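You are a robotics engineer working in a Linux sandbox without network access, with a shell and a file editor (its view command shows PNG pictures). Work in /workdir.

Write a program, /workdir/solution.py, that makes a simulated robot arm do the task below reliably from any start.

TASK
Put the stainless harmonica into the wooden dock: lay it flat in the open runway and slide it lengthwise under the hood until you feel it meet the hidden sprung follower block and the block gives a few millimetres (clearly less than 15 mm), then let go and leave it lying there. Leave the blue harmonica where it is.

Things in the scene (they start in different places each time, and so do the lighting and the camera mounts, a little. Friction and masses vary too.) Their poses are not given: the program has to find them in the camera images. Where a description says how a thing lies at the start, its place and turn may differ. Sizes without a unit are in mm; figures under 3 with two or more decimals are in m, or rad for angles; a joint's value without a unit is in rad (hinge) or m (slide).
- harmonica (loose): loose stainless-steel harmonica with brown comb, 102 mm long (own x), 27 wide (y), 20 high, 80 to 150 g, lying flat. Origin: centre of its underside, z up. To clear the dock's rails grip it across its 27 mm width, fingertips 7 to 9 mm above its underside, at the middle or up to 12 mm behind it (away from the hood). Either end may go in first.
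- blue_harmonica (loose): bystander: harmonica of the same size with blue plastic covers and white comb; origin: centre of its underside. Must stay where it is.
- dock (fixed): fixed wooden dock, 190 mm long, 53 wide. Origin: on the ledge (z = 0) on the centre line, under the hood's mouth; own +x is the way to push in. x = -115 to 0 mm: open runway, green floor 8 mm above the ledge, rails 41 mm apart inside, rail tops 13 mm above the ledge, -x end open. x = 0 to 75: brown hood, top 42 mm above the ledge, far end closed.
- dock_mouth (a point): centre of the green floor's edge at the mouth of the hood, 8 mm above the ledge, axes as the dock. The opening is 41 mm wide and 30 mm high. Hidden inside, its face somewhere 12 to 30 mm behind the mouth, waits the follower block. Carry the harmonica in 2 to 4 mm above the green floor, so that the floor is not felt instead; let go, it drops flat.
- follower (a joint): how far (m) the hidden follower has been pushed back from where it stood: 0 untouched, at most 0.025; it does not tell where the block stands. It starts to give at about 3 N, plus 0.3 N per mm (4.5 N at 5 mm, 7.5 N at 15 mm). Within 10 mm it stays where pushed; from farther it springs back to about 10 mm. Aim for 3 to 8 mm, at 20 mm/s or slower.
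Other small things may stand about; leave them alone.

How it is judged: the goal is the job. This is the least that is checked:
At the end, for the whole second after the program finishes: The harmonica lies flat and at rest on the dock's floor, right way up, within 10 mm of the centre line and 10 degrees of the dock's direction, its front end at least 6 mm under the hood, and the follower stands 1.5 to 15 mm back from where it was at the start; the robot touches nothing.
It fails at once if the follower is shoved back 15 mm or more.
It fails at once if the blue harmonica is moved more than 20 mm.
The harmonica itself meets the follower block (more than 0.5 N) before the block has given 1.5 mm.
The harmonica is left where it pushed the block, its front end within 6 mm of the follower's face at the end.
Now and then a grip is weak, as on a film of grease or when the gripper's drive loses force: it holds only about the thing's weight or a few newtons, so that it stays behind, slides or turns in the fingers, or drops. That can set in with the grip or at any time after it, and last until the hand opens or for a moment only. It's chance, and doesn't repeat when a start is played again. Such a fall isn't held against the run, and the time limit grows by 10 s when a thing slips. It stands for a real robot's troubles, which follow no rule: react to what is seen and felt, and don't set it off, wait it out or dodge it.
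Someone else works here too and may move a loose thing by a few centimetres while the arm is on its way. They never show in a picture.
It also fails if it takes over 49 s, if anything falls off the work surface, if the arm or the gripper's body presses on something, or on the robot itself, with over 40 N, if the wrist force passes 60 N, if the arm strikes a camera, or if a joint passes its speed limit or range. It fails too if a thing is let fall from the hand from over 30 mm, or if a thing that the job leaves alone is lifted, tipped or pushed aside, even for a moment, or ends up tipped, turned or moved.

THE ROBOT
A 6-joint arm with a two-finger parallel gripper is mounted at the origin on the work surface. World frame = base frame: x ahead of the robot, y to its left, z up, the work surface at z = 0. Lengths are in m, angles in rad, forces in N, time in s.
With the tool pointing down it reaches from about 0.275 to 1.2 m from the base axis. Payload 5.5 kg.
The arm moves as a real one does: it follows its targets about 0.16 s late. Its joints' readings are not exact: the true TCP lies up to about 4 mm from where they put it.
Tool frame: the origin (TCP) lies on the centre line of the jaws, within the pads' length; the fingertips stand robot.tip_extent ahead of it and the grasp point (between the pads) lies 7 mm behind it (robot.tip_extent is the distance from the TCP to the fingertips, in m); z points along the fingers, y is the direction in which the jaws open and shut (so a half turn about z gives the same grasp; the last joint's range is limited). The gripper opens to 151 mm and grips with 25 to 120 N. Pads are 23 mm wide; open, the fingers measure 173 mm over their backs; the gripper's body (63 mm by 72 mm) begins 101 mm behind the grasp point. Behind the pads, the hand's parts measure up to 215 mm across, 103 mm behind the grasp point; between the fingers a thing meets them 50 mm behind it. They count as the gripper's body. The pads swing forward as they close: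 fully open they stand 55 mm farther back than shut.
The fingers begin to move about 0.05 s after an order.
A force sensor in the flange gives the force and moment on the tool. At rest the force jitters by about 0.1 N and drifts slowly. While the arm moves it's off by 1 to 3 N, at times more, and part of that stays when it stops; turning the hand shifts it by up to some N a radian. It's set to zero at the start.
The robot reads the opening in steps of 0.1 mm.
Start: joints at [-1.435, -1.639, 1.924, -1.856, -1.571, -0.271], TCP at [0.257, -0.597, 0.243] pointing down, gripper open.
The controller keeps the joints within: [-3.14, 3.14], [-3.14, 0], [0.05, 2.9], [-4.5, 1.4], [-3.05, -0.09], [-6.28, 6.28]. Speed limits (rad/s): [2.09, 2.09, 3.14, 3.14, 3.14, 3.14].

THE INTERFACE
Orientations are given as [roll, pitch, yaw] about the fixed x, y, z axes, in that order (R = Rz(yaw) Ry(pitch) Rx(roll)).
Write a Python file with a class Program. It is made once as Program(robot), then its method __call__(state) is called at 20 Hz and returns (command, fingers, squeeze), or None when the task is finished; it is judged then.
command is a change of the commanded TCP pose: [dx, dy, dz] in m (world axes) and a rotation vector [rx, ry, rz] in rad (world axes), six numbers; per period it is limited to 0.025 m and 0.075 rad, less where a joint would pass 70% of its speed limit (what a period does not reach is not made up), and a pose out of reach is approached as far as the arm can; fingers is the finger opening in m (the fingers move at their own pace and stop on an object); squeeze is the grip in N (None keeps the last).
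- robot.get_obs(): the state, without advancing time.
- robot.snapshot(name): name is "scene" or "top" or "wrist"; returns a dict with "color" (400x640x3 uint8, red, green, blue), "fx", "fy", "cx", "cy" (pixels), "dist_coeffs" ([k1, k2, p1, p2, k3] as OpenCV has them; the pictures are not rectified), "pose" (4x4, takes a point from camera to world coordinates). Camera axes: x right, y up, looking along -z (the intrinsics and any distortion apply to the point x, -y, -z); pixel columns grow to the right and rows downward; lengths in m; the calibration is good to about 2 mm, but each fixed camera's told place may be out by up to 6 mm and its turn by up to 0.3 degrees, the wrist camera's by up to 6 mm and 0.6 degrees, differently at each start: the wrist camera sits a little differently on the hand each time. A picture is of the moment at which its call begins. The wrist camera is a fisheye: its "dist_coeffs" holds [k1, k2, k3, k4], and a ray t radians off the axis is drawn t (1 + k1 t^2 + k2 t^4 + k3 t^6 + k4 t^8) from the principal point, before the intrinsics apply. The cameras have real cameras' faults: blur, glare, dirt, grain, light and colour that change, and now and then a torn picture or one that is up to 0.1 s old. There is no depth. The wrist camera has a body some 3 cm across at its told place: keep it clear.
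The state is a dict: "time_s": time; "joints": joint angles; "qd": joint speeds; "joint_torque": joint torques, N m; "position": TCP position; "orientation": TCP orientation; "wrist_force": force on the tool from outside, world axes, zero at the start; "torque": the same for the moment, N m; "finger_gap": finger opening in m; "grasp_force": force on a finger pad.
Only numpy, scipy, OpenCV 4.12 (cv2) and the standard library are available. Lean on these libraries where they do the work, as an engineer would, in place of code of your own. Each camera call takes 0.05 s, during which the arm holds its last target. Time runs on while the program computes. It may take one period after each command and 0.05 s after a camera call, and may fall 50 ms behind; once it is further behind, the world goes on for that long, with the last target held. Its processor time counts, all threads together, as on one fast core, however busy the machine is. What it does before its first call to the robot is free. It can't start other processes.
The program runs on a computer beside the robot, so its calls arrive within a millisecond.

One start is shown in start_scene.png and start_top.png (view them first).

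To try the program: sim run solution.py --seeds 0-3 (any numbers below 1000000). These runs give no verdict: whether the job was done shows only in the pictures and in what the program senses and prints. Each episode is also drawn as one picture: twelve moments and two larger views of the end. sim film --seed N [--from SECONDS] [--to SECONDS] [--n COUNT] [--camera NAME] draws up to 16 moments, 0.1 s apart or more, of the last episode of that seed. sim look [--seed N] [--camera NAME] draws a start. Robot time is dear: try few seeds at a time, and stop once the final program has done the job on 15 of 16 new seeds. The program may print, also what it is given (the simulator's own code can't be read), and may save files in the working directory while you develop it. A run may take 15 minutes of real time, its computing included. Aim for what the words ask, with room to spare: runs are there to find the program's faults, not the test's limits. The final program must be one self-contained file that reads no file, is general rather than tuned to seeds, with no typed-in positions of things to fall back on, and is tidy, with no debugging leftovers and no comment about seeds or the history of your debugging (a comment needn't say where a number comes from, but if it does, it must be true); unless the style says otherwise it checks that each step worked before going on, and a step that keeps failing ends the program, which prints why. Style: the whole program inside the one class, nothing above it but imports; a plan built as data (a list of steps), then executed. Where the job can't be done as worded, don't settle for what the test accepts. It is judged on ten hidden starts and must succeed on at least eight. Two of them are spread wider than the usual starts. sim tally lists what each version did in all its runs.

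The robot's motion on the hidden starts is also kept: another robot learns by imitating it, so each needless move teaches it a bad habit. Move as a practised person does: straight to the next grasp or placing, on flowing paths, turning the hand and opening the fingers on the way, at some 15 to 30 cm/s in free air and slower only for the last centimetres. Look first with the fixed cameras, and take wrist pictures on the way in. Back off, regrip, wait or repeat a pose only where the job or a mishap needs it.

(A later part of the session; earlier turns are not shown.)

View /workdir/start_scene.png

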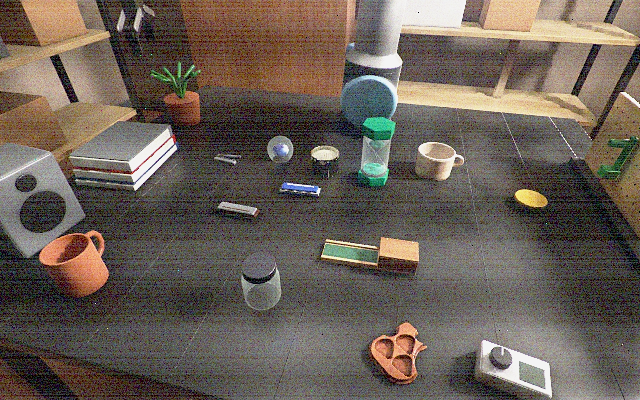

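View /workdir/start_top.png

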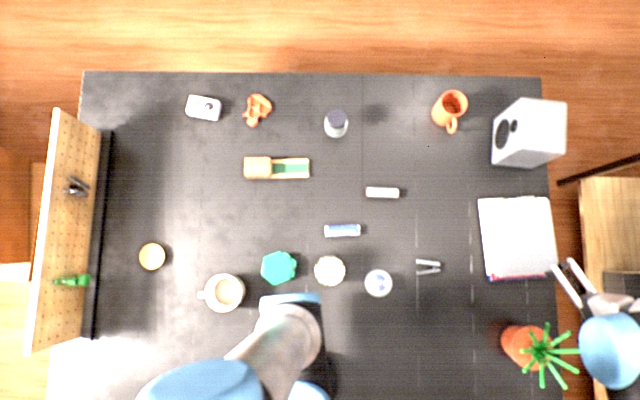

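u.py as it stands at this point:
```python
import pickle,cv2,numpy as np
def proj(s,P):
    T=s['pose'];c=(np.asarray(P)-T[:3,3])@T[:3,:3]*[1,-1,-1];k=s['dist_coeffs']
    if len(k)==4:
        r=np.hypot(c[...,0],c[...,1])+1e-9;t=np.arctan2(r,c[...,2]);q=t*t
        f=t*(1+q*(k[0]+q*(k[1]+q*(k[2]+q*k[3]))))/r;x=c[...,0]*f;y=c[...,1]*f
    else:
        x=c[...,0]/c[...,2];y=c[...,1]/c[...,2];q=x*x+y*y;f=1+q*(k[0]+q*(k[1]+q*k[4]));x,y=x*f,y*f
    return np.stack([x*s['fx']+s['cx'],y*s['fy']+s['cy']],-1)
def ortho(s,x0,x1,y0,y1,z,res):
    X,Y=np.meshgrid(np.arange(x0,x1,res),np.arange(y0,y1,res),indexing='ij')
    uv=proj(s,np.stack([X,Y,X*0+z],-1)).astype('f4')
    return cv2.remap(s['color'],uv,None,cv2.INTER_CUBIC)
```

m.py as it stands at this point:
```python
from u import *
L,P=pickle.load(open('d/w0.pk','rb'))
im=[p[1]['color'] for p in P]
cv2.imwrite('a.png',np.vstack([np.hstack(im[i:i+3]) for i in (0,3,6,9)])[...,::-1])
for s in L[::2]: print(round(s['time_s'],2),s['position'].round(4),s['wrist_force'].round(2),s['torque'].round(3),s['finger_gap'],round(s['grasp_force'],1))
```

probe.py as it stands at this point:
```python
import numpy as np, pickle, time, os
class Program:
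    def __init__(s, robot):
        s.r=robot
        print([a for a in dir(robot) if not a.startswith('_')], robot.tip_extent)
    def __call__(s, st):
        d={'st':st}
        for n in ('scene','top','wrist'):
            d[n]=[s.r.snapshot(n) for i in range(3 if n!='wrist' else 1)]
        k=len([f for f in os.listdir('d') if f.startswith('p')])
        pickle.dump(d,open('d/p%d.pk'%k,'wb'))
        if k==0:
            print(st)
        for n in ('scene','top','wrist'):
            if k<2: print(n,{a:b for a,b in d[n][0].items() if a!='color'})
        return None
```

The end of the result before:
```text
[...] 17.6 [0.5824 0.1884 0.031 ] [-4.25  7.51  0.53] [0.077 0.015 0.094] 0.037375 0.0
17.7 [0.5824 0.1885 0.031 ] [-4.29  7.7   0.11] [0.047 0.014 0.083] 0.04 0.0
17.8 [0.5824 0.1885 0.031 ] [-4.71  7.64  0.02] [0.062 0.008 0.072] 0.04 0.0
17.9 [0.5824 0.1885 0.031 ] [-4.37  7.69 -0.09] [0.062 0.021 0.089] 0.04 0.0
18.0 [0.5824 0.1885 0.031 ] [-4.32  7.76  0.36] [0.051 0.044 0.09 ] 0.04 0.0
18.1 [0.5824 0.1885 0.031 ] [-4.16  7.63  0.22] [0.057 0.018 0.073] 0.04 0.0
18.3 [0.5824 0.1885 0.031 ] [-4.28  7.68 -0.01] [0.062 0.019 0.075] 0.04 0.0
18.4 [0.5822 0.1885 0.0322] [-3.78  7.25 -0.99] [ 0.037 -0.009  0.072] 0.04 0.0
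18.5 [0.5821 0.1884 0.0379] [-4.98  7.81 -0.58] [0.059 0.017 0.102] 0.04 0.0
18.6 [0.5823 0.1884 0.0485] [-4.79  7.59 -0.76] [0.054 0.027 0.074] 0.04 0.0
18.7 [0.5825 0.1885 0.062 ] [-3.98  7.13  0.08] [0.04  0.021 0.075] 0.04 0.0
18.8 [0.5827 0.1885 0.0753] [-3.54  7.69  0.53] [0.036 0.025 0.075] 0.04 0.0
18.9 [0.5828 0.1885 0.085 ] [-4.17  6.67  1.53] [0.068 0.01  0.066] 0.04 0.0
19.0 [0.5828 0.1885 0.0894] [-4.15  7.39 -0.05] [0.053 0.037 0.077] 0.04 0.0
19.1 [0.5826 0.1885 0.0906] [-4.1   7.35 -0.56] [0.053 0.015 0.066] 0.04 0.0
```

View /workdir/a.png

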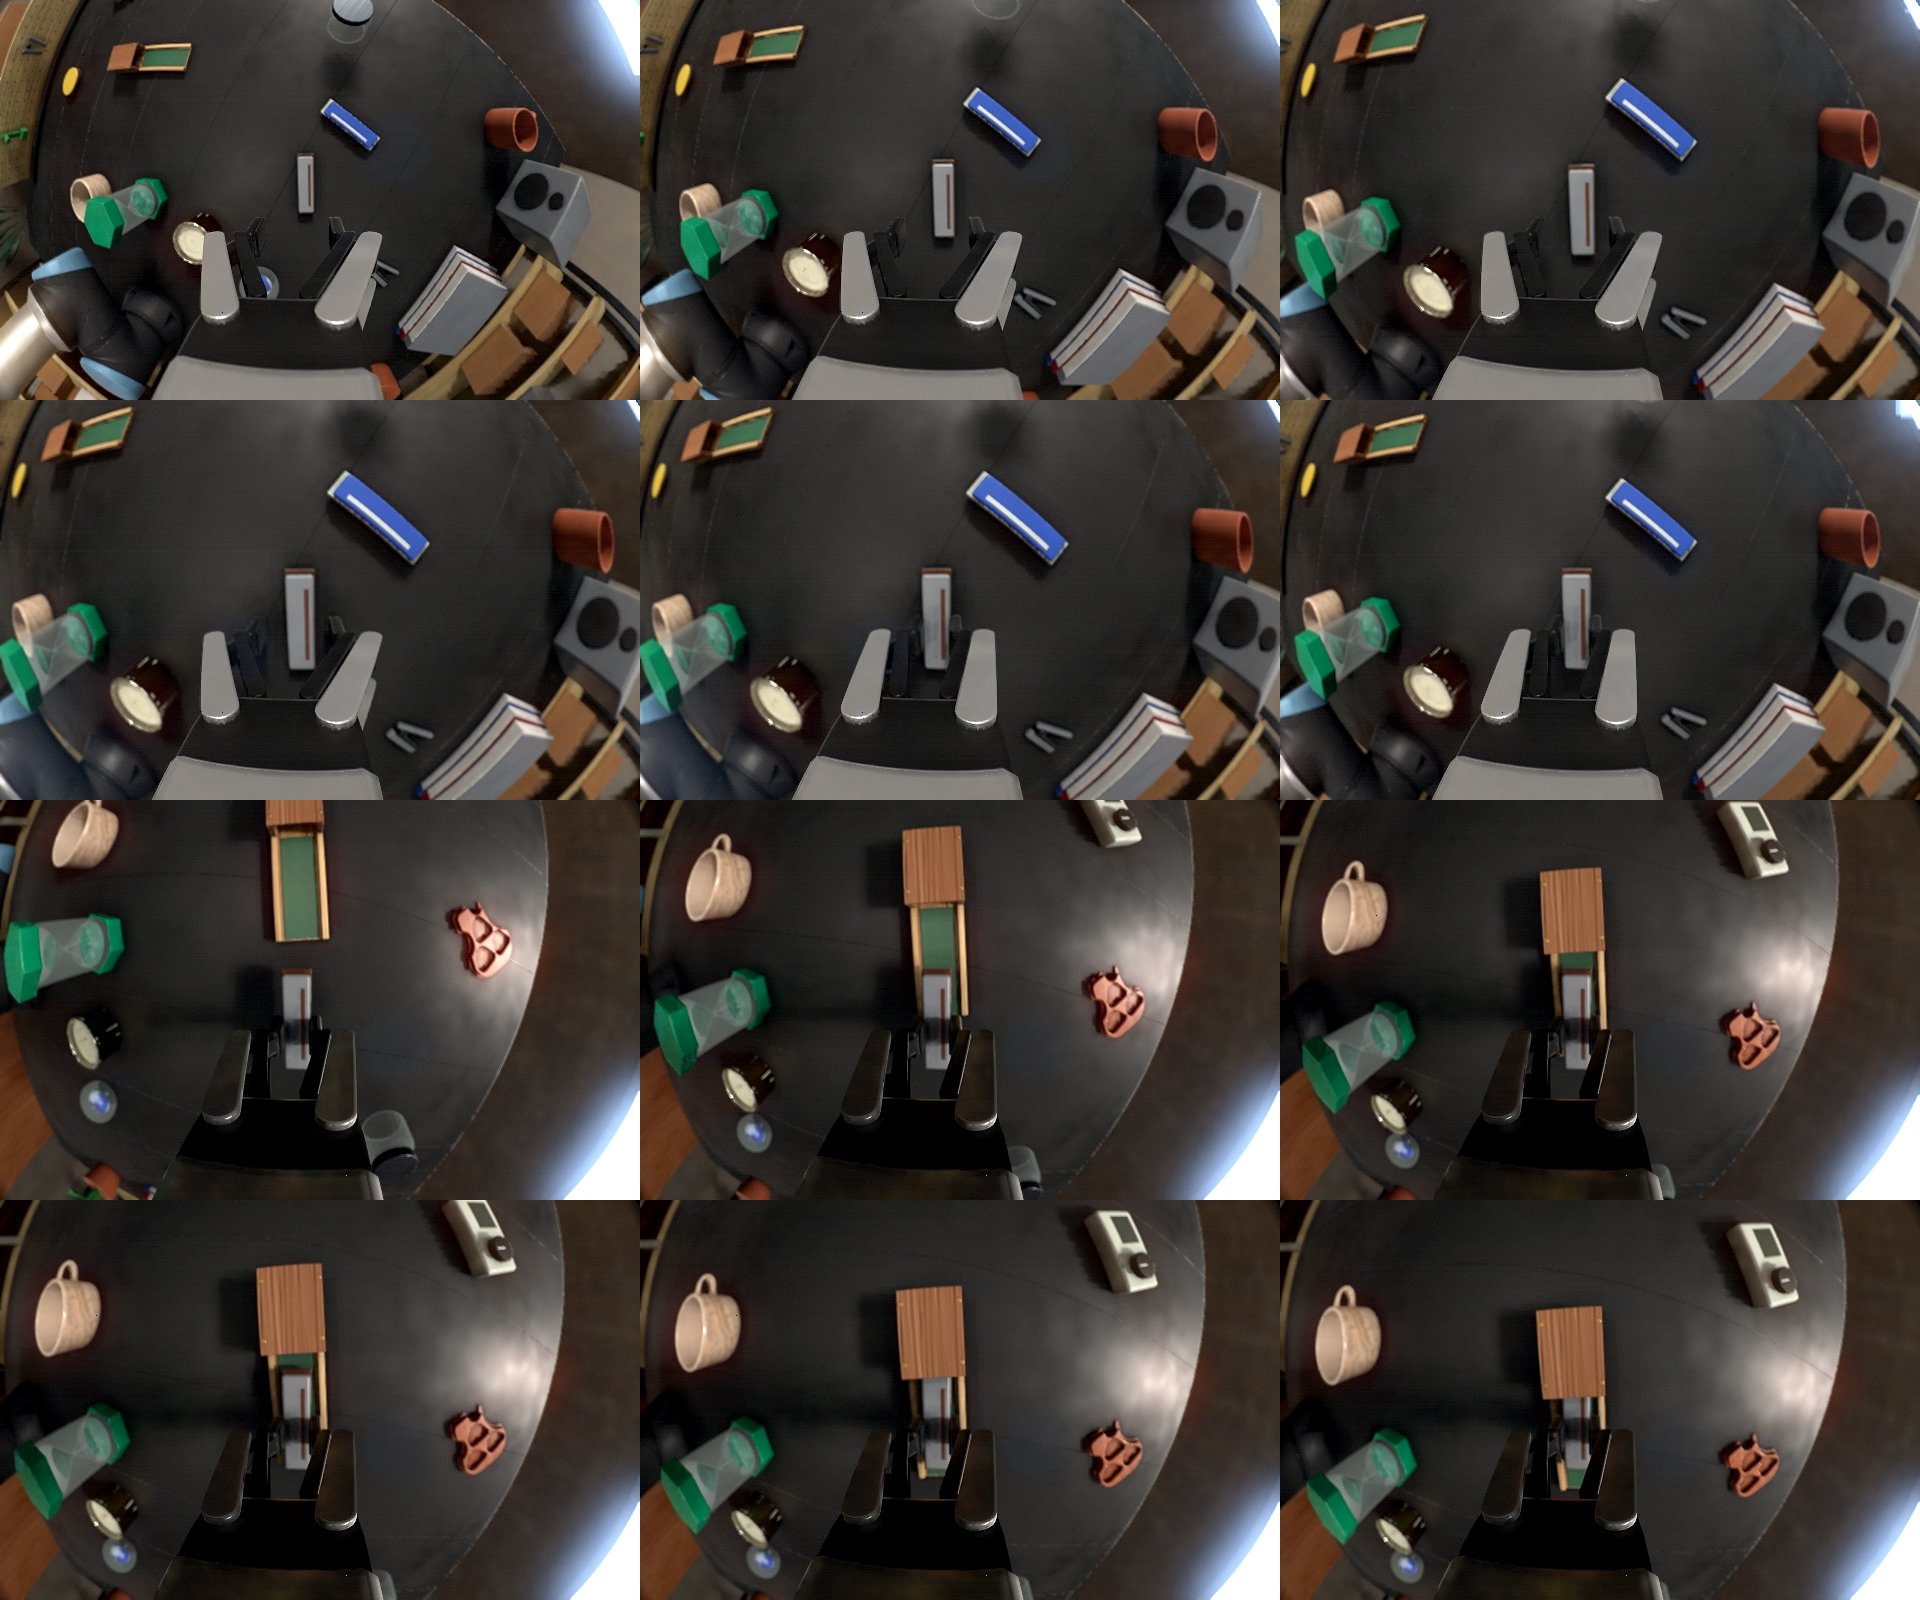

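```bash
cd /workdir; cat > m.py <<'E'
from u import *
from scipy.spatial.transform import Rotation as Ro
L,P=pickle.load(open('d/w0.pk','rb'))
im=[cv2.resize(P[i][1]['color'][140:300,250:350],None,fx=4,fy=4,interpolation=cv2.INTER_CUBIC) for i in (2,3,5,9,10,11,12,13)]
a=np.vstack([np.hstack(im[:4]),np.hstack(im[4:])])
a=(255*(a/255.)**.7).astype('u1')
cv2.imwrite('a.png',a[...,::-1])
im=[cv2.resize(P[i][1]['color'][0:200,240:360],None,fx=4,fy=4,interpolation=cv2.INTER_CUBIC) for i in (6,7,8)]+[cv2.resize(P[11][2]['color'][120:320,370:490],None,fx=4,fy=4,interpolation=cv2.INTER_CUBIC)]
cv2.imwrite('b.png',np.hstack(im)[...,::-1])
for st,w,_ in P[:8]:
    R=Ro.from_euler('xyz',st['orientation']).as_matrix()
    print(R.T@(w['pose'][:3,3]-st['position']), proj(w,st['position']))
print(R.T@w['pose'][:3,:3])
E
python3 m.py
```

View /workdir/a.png

View /workdir/b.png

```text
[ 0.08461762  0.01008715 -0.21265813] [302.17926359 227.64379242]
[ 0.08460992  0.01009789 -0.2126663 ] [302.16336129 227.62881568]
[ 0.08461334  0.0100908  -0.2126676 ] [302.16940725 227.63462516]
[ 0.08461489  0.01008676 -0.21266322] [302.17559344 227.63481658]
[ 0.08461822  0.01009302 -0.21267459] [302.16495226 227.63972272]
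[ 0.08461683  0.01009138 -0.21266999] [302.17012914 227.63765861]
[ 0.08437898  0.01002959 -0.21268096] [302.37377479 227.4117889 ]
[ 0.08461482  0.01009521 -0.212669  ] [302.16482876 227.63807272]
[[-1.25350673e-03  9.50020318e-01  3.12185561e-01]
 [ 9.99999211e-01  1.21511792e-03  3.17500386e-04]
 [-7.77104505e-05  3.12185713e-01 -9.50021092e-01]]
```

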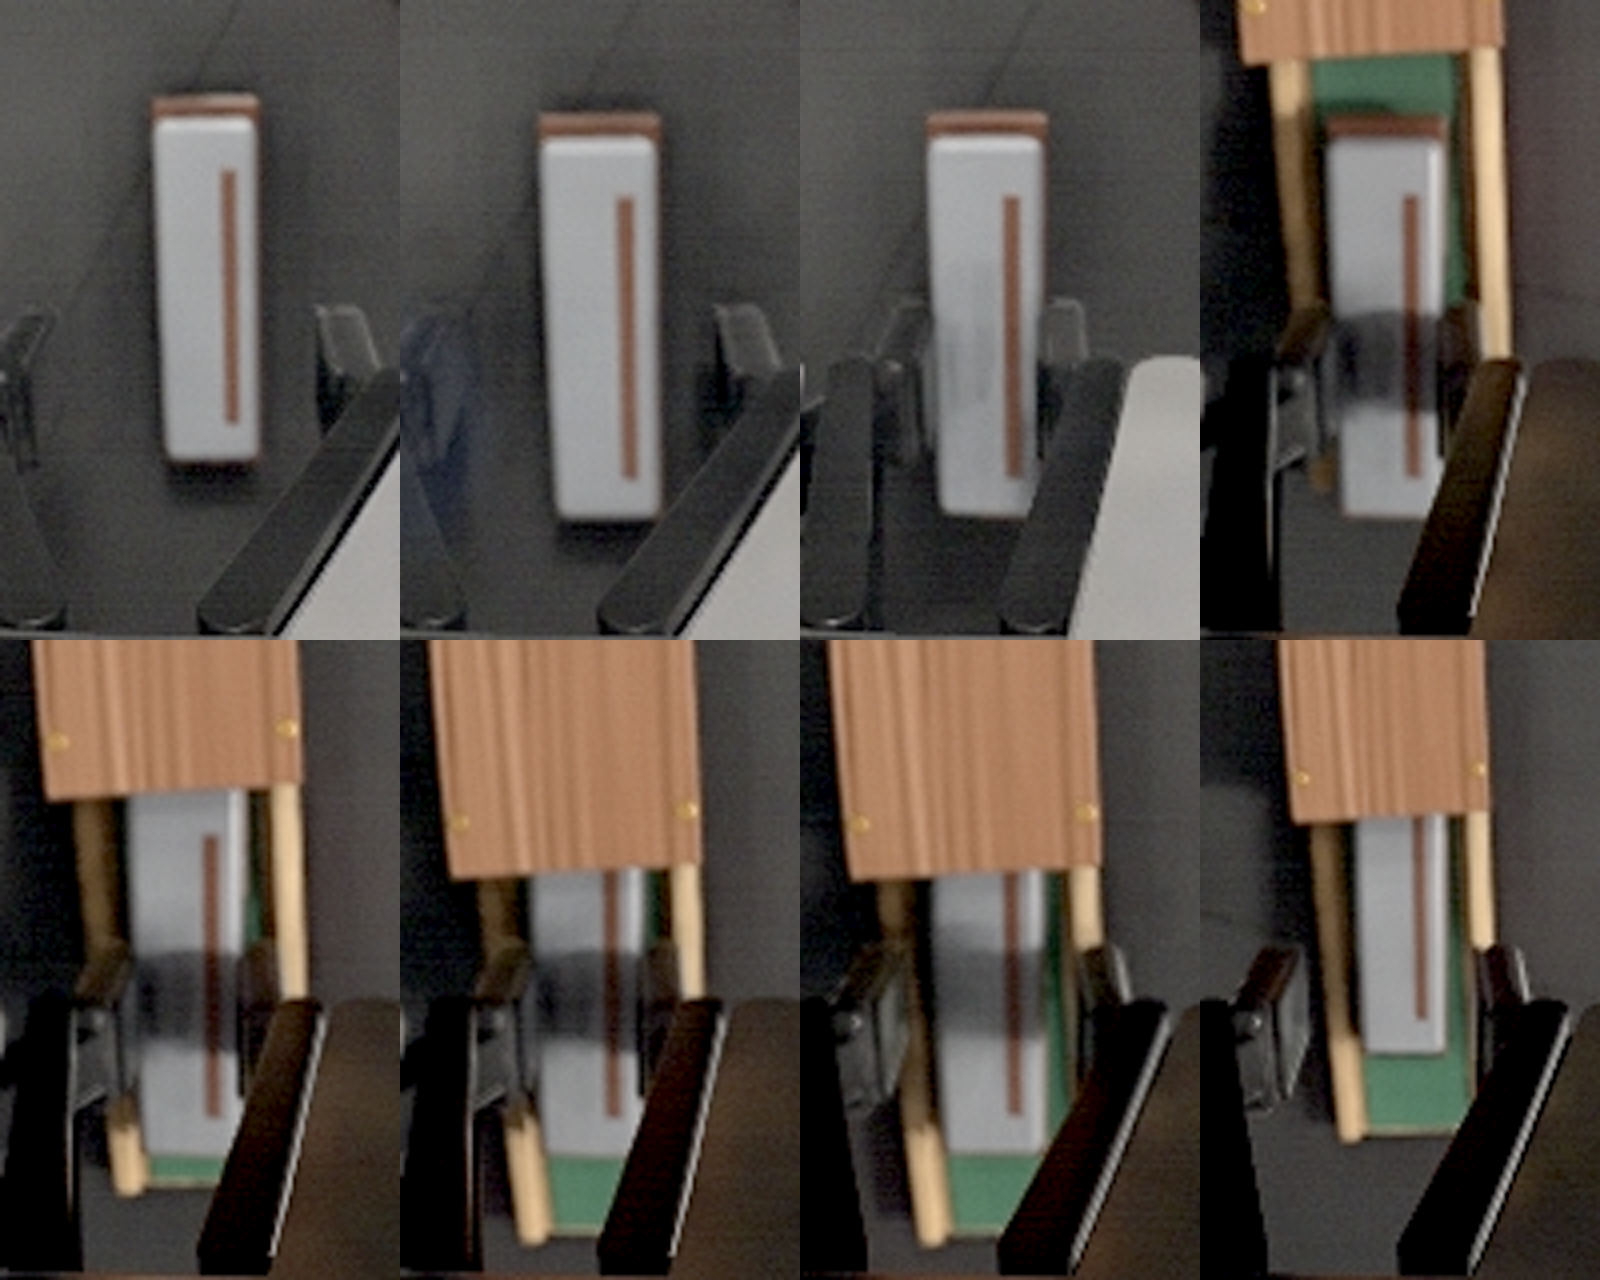

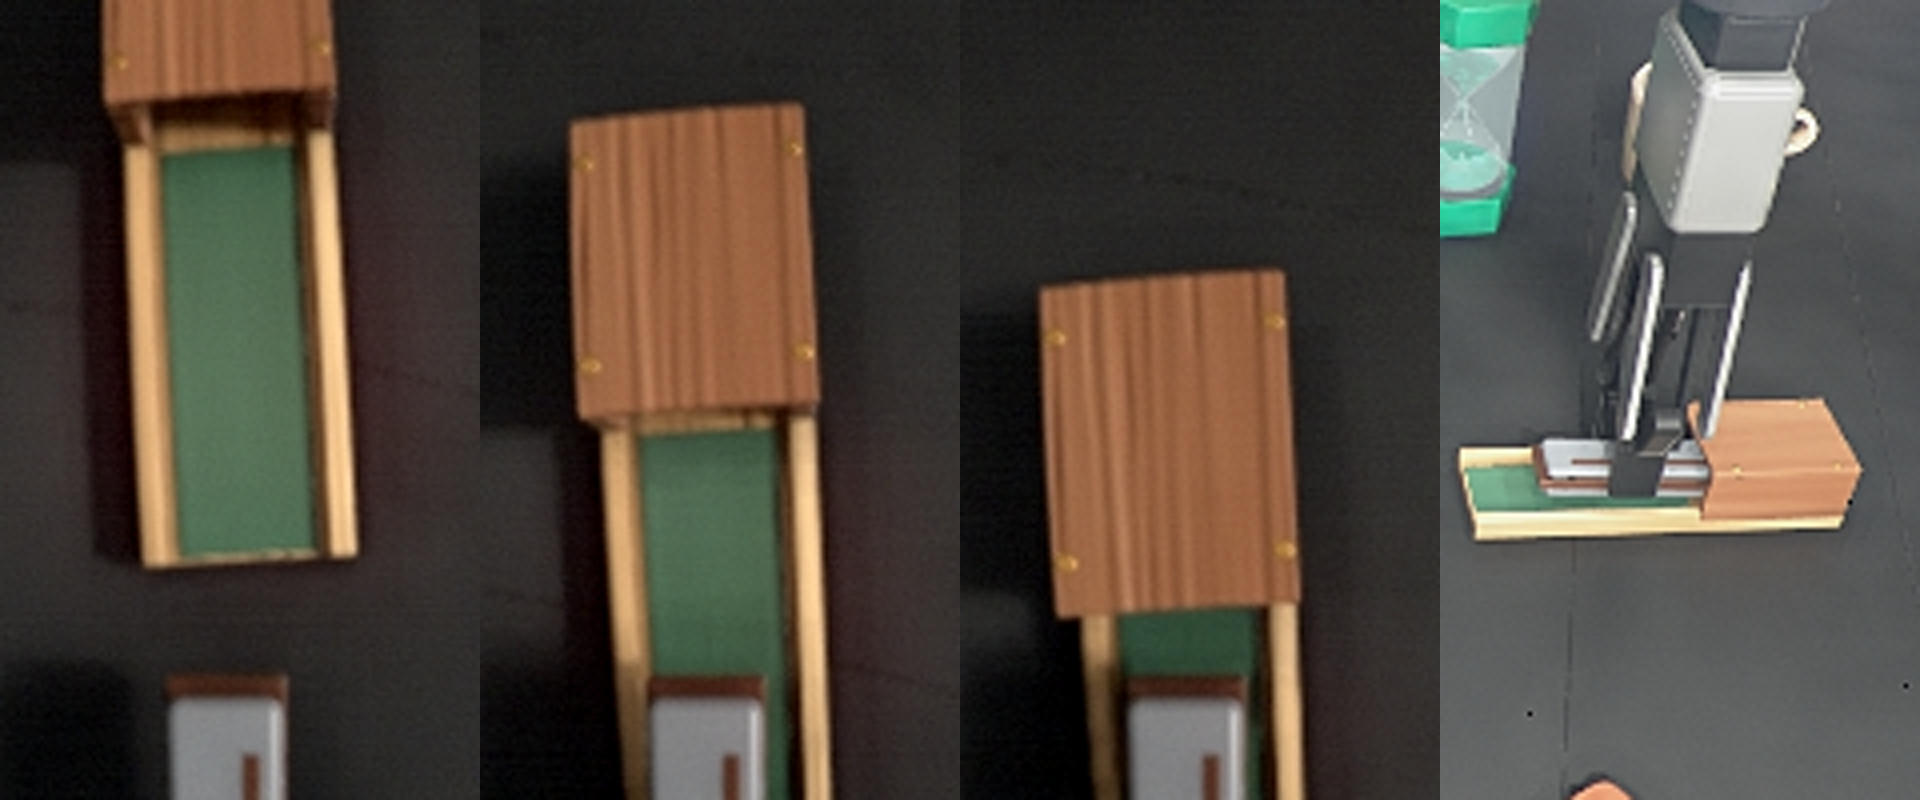

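```bash
cd /workdir; cat > probe.py <<'E'
import pickle, hashlib
class Program:
    def __init__(s, robot): s.r=robot
    def __call__(s, st):
        d={'st':st}
        for n in ('scene','top','wrist'): d[n]=[s.r.snapshot(n)]
        k=hashlib.md5(d['scene'][0]['pose'].tobytes()).hexdigest()[:6]
        pickle.dump(d,open('d/p_%s.pk'%k,'wb')); print(k)
E
sim run probe.py --seeds 12-39 | grep -v -e peaks -e printed | paste - - | tail -30; cat > m.py <<'E'
from u import *
import glob
from scipy.spatial.transform import Rotation as Ro
L,P=pickle.load(open('d/w0.pk','rb'))
def rect(i,z,x0,x1,w,res=.0002):
    st,s,_=P[i];y=st['orientation'][2]
    U,V=np.meshgrid(np.arange(x0,x1,res),np.arange(-w,w,res))
    Q=np.stack([st['position'][0]+U*np.cos(y)-V*np.sin(y),st['position'][1]+U*np.sin(y)+V*np.cos(y),U*0+z],-1)
    a=cv2.remap(s['color'],proj(s,Q).astype('f4'),None,cv2.INTER_CUBIC)
    return a
a=np.vstack([rect(i,.02,-.07,.23,.03) for i in (1,3)]+[rect(6,.008,.05,.35,.04),rect(6,.013,.05,.35,.04),rect(8,.042,-.05,.25,.04)])
a[:,::50]=a[:,::50]//2+60;a[::50]=a[::50]//2+60
cv2.imwrite('a.png',a[...,::-1])
D=[pickle.load(open(f,'rb')) for f in sorted(glob.glob('d/p_*'))]
im=[ortho(d['top'][0],.15,.9,-.55,.55,.01,.003) for d in D]
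cv2.imwrite('b.png',np.vstack([np.hstack(im[i:i+4]) for i in range(0,28,4)])[...,::-1])
E
python3 m.py
```

View /workdir/a.png

View /workdir/b.png

```text
seed 12: ran (1.52 s, 0.07 s of it while the program computed)	    7f9ad5
seed 13: ran (1.6 s, 0.15 s of it while the program computed)	    436f98
seed 14: ran (1.65 s, 0.2 s of it while the program computed)	    4e3111
seed 15: ran (1.56 s, 0.11 s of it while the program computed)	    b8acfa
seed 16: ran (1.51 s, 0.06 s of it while the program computed)	    32bce5
seed 17: ran (1.54 s, 0.09 s of it while the program computed)	    2ca80f
seed 18: ran (1.56 s, 0.11 s of it while the program computed)	    0340d5
seed 19: ran (1.51 s, 0.06 s of it while the program computed)	    f71b45
seed 20: ran (1.57 s, 0.12 s of it while the program computed)	    f051ac
seed 21: ran (1.45 s)	    1b4ff8
seed 22: ran (1.45 s)	    dde319
seed 23: ran (1.45 s)	    3f6732
seed 24: ran (1.45 s)	    f9be49
seed 25: ran (1.45 s)	    6058b4
seed 26: ran (1.45 s)	    285a08
seed 27: ran (1.45 s)	    7a32d4
seed 28: ran (1.45 s)	    f7a742
seed 29: ran (1.45 s)	    f5198a
seed 30: ran (1.45 s)	    791f3e
seed 31: ran (1.45 s)	    fe7de7
seed 32: ran (1.45 s)	    7f55e7
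seed 33: ran (1.51 s, 0.06 s of it while the program computed)	    c08b6d
seed 34: ran (1.52 s, 0.07 s of it while the program computed)	    92f63c
seed 35: ran (1.45 s)	    014580
seed 36: ran (1.45 s)	    f227e8
seed 37: ran (1.45 s)	    fadc30
seed 38: ran (1.45 s)	    293a0b
seed 39: ran (1.45 s)	    8db231
28 run	
Traceback (most recent call last):
  File "/workdir/m.py", line 11, in <module>
    a=np.vstack([rect(i,.02,-.07,.23,.03) for i in (1,3)]+[rect(6,.008,.05,.35,.04),rect(6,.013,.05,.35,.04),rect(8,.042,-.05,.25,.04)])
ValueError: all the input array dimensions except for the concatenation axis must match exactly, but along dimension 1, the array at index 0 has size 1501 and the array at index 2 has size 1500
```

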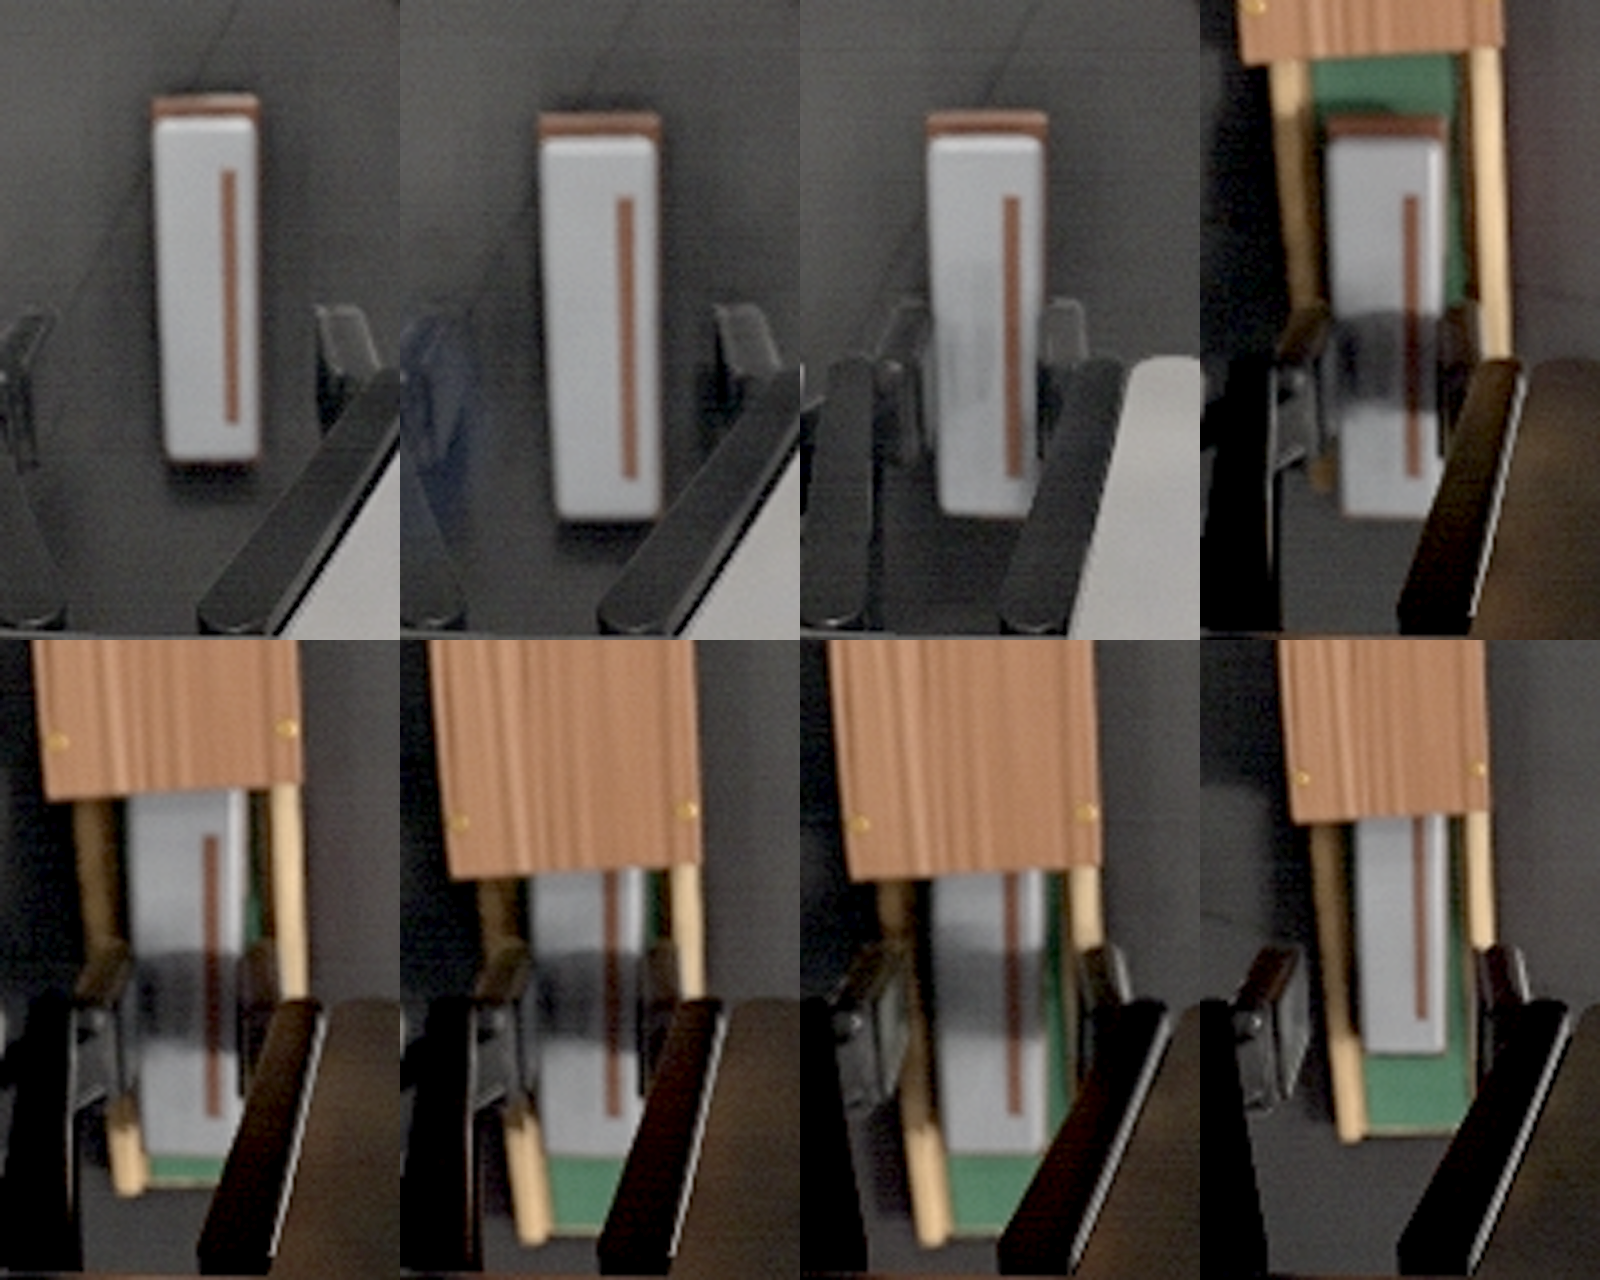

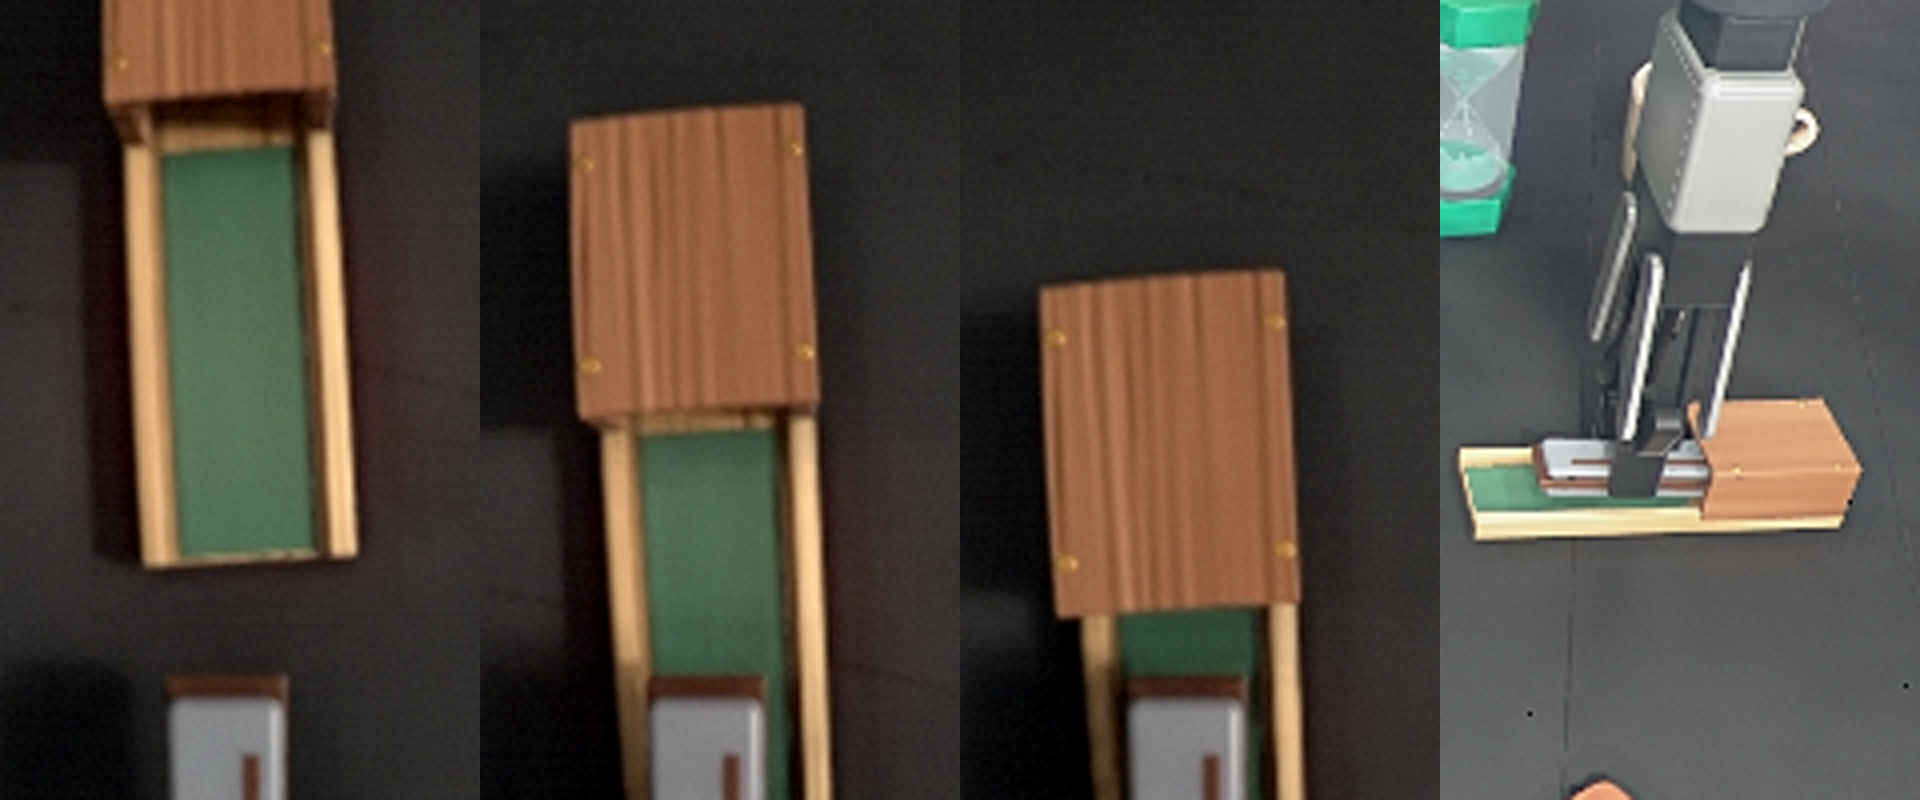

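```bash
cd /workdir; sed -i 's/    return a$/    return a[:,:1500]/' m.py; python3 m.py
```

View /workdir/a.png

View /workdir/b.png

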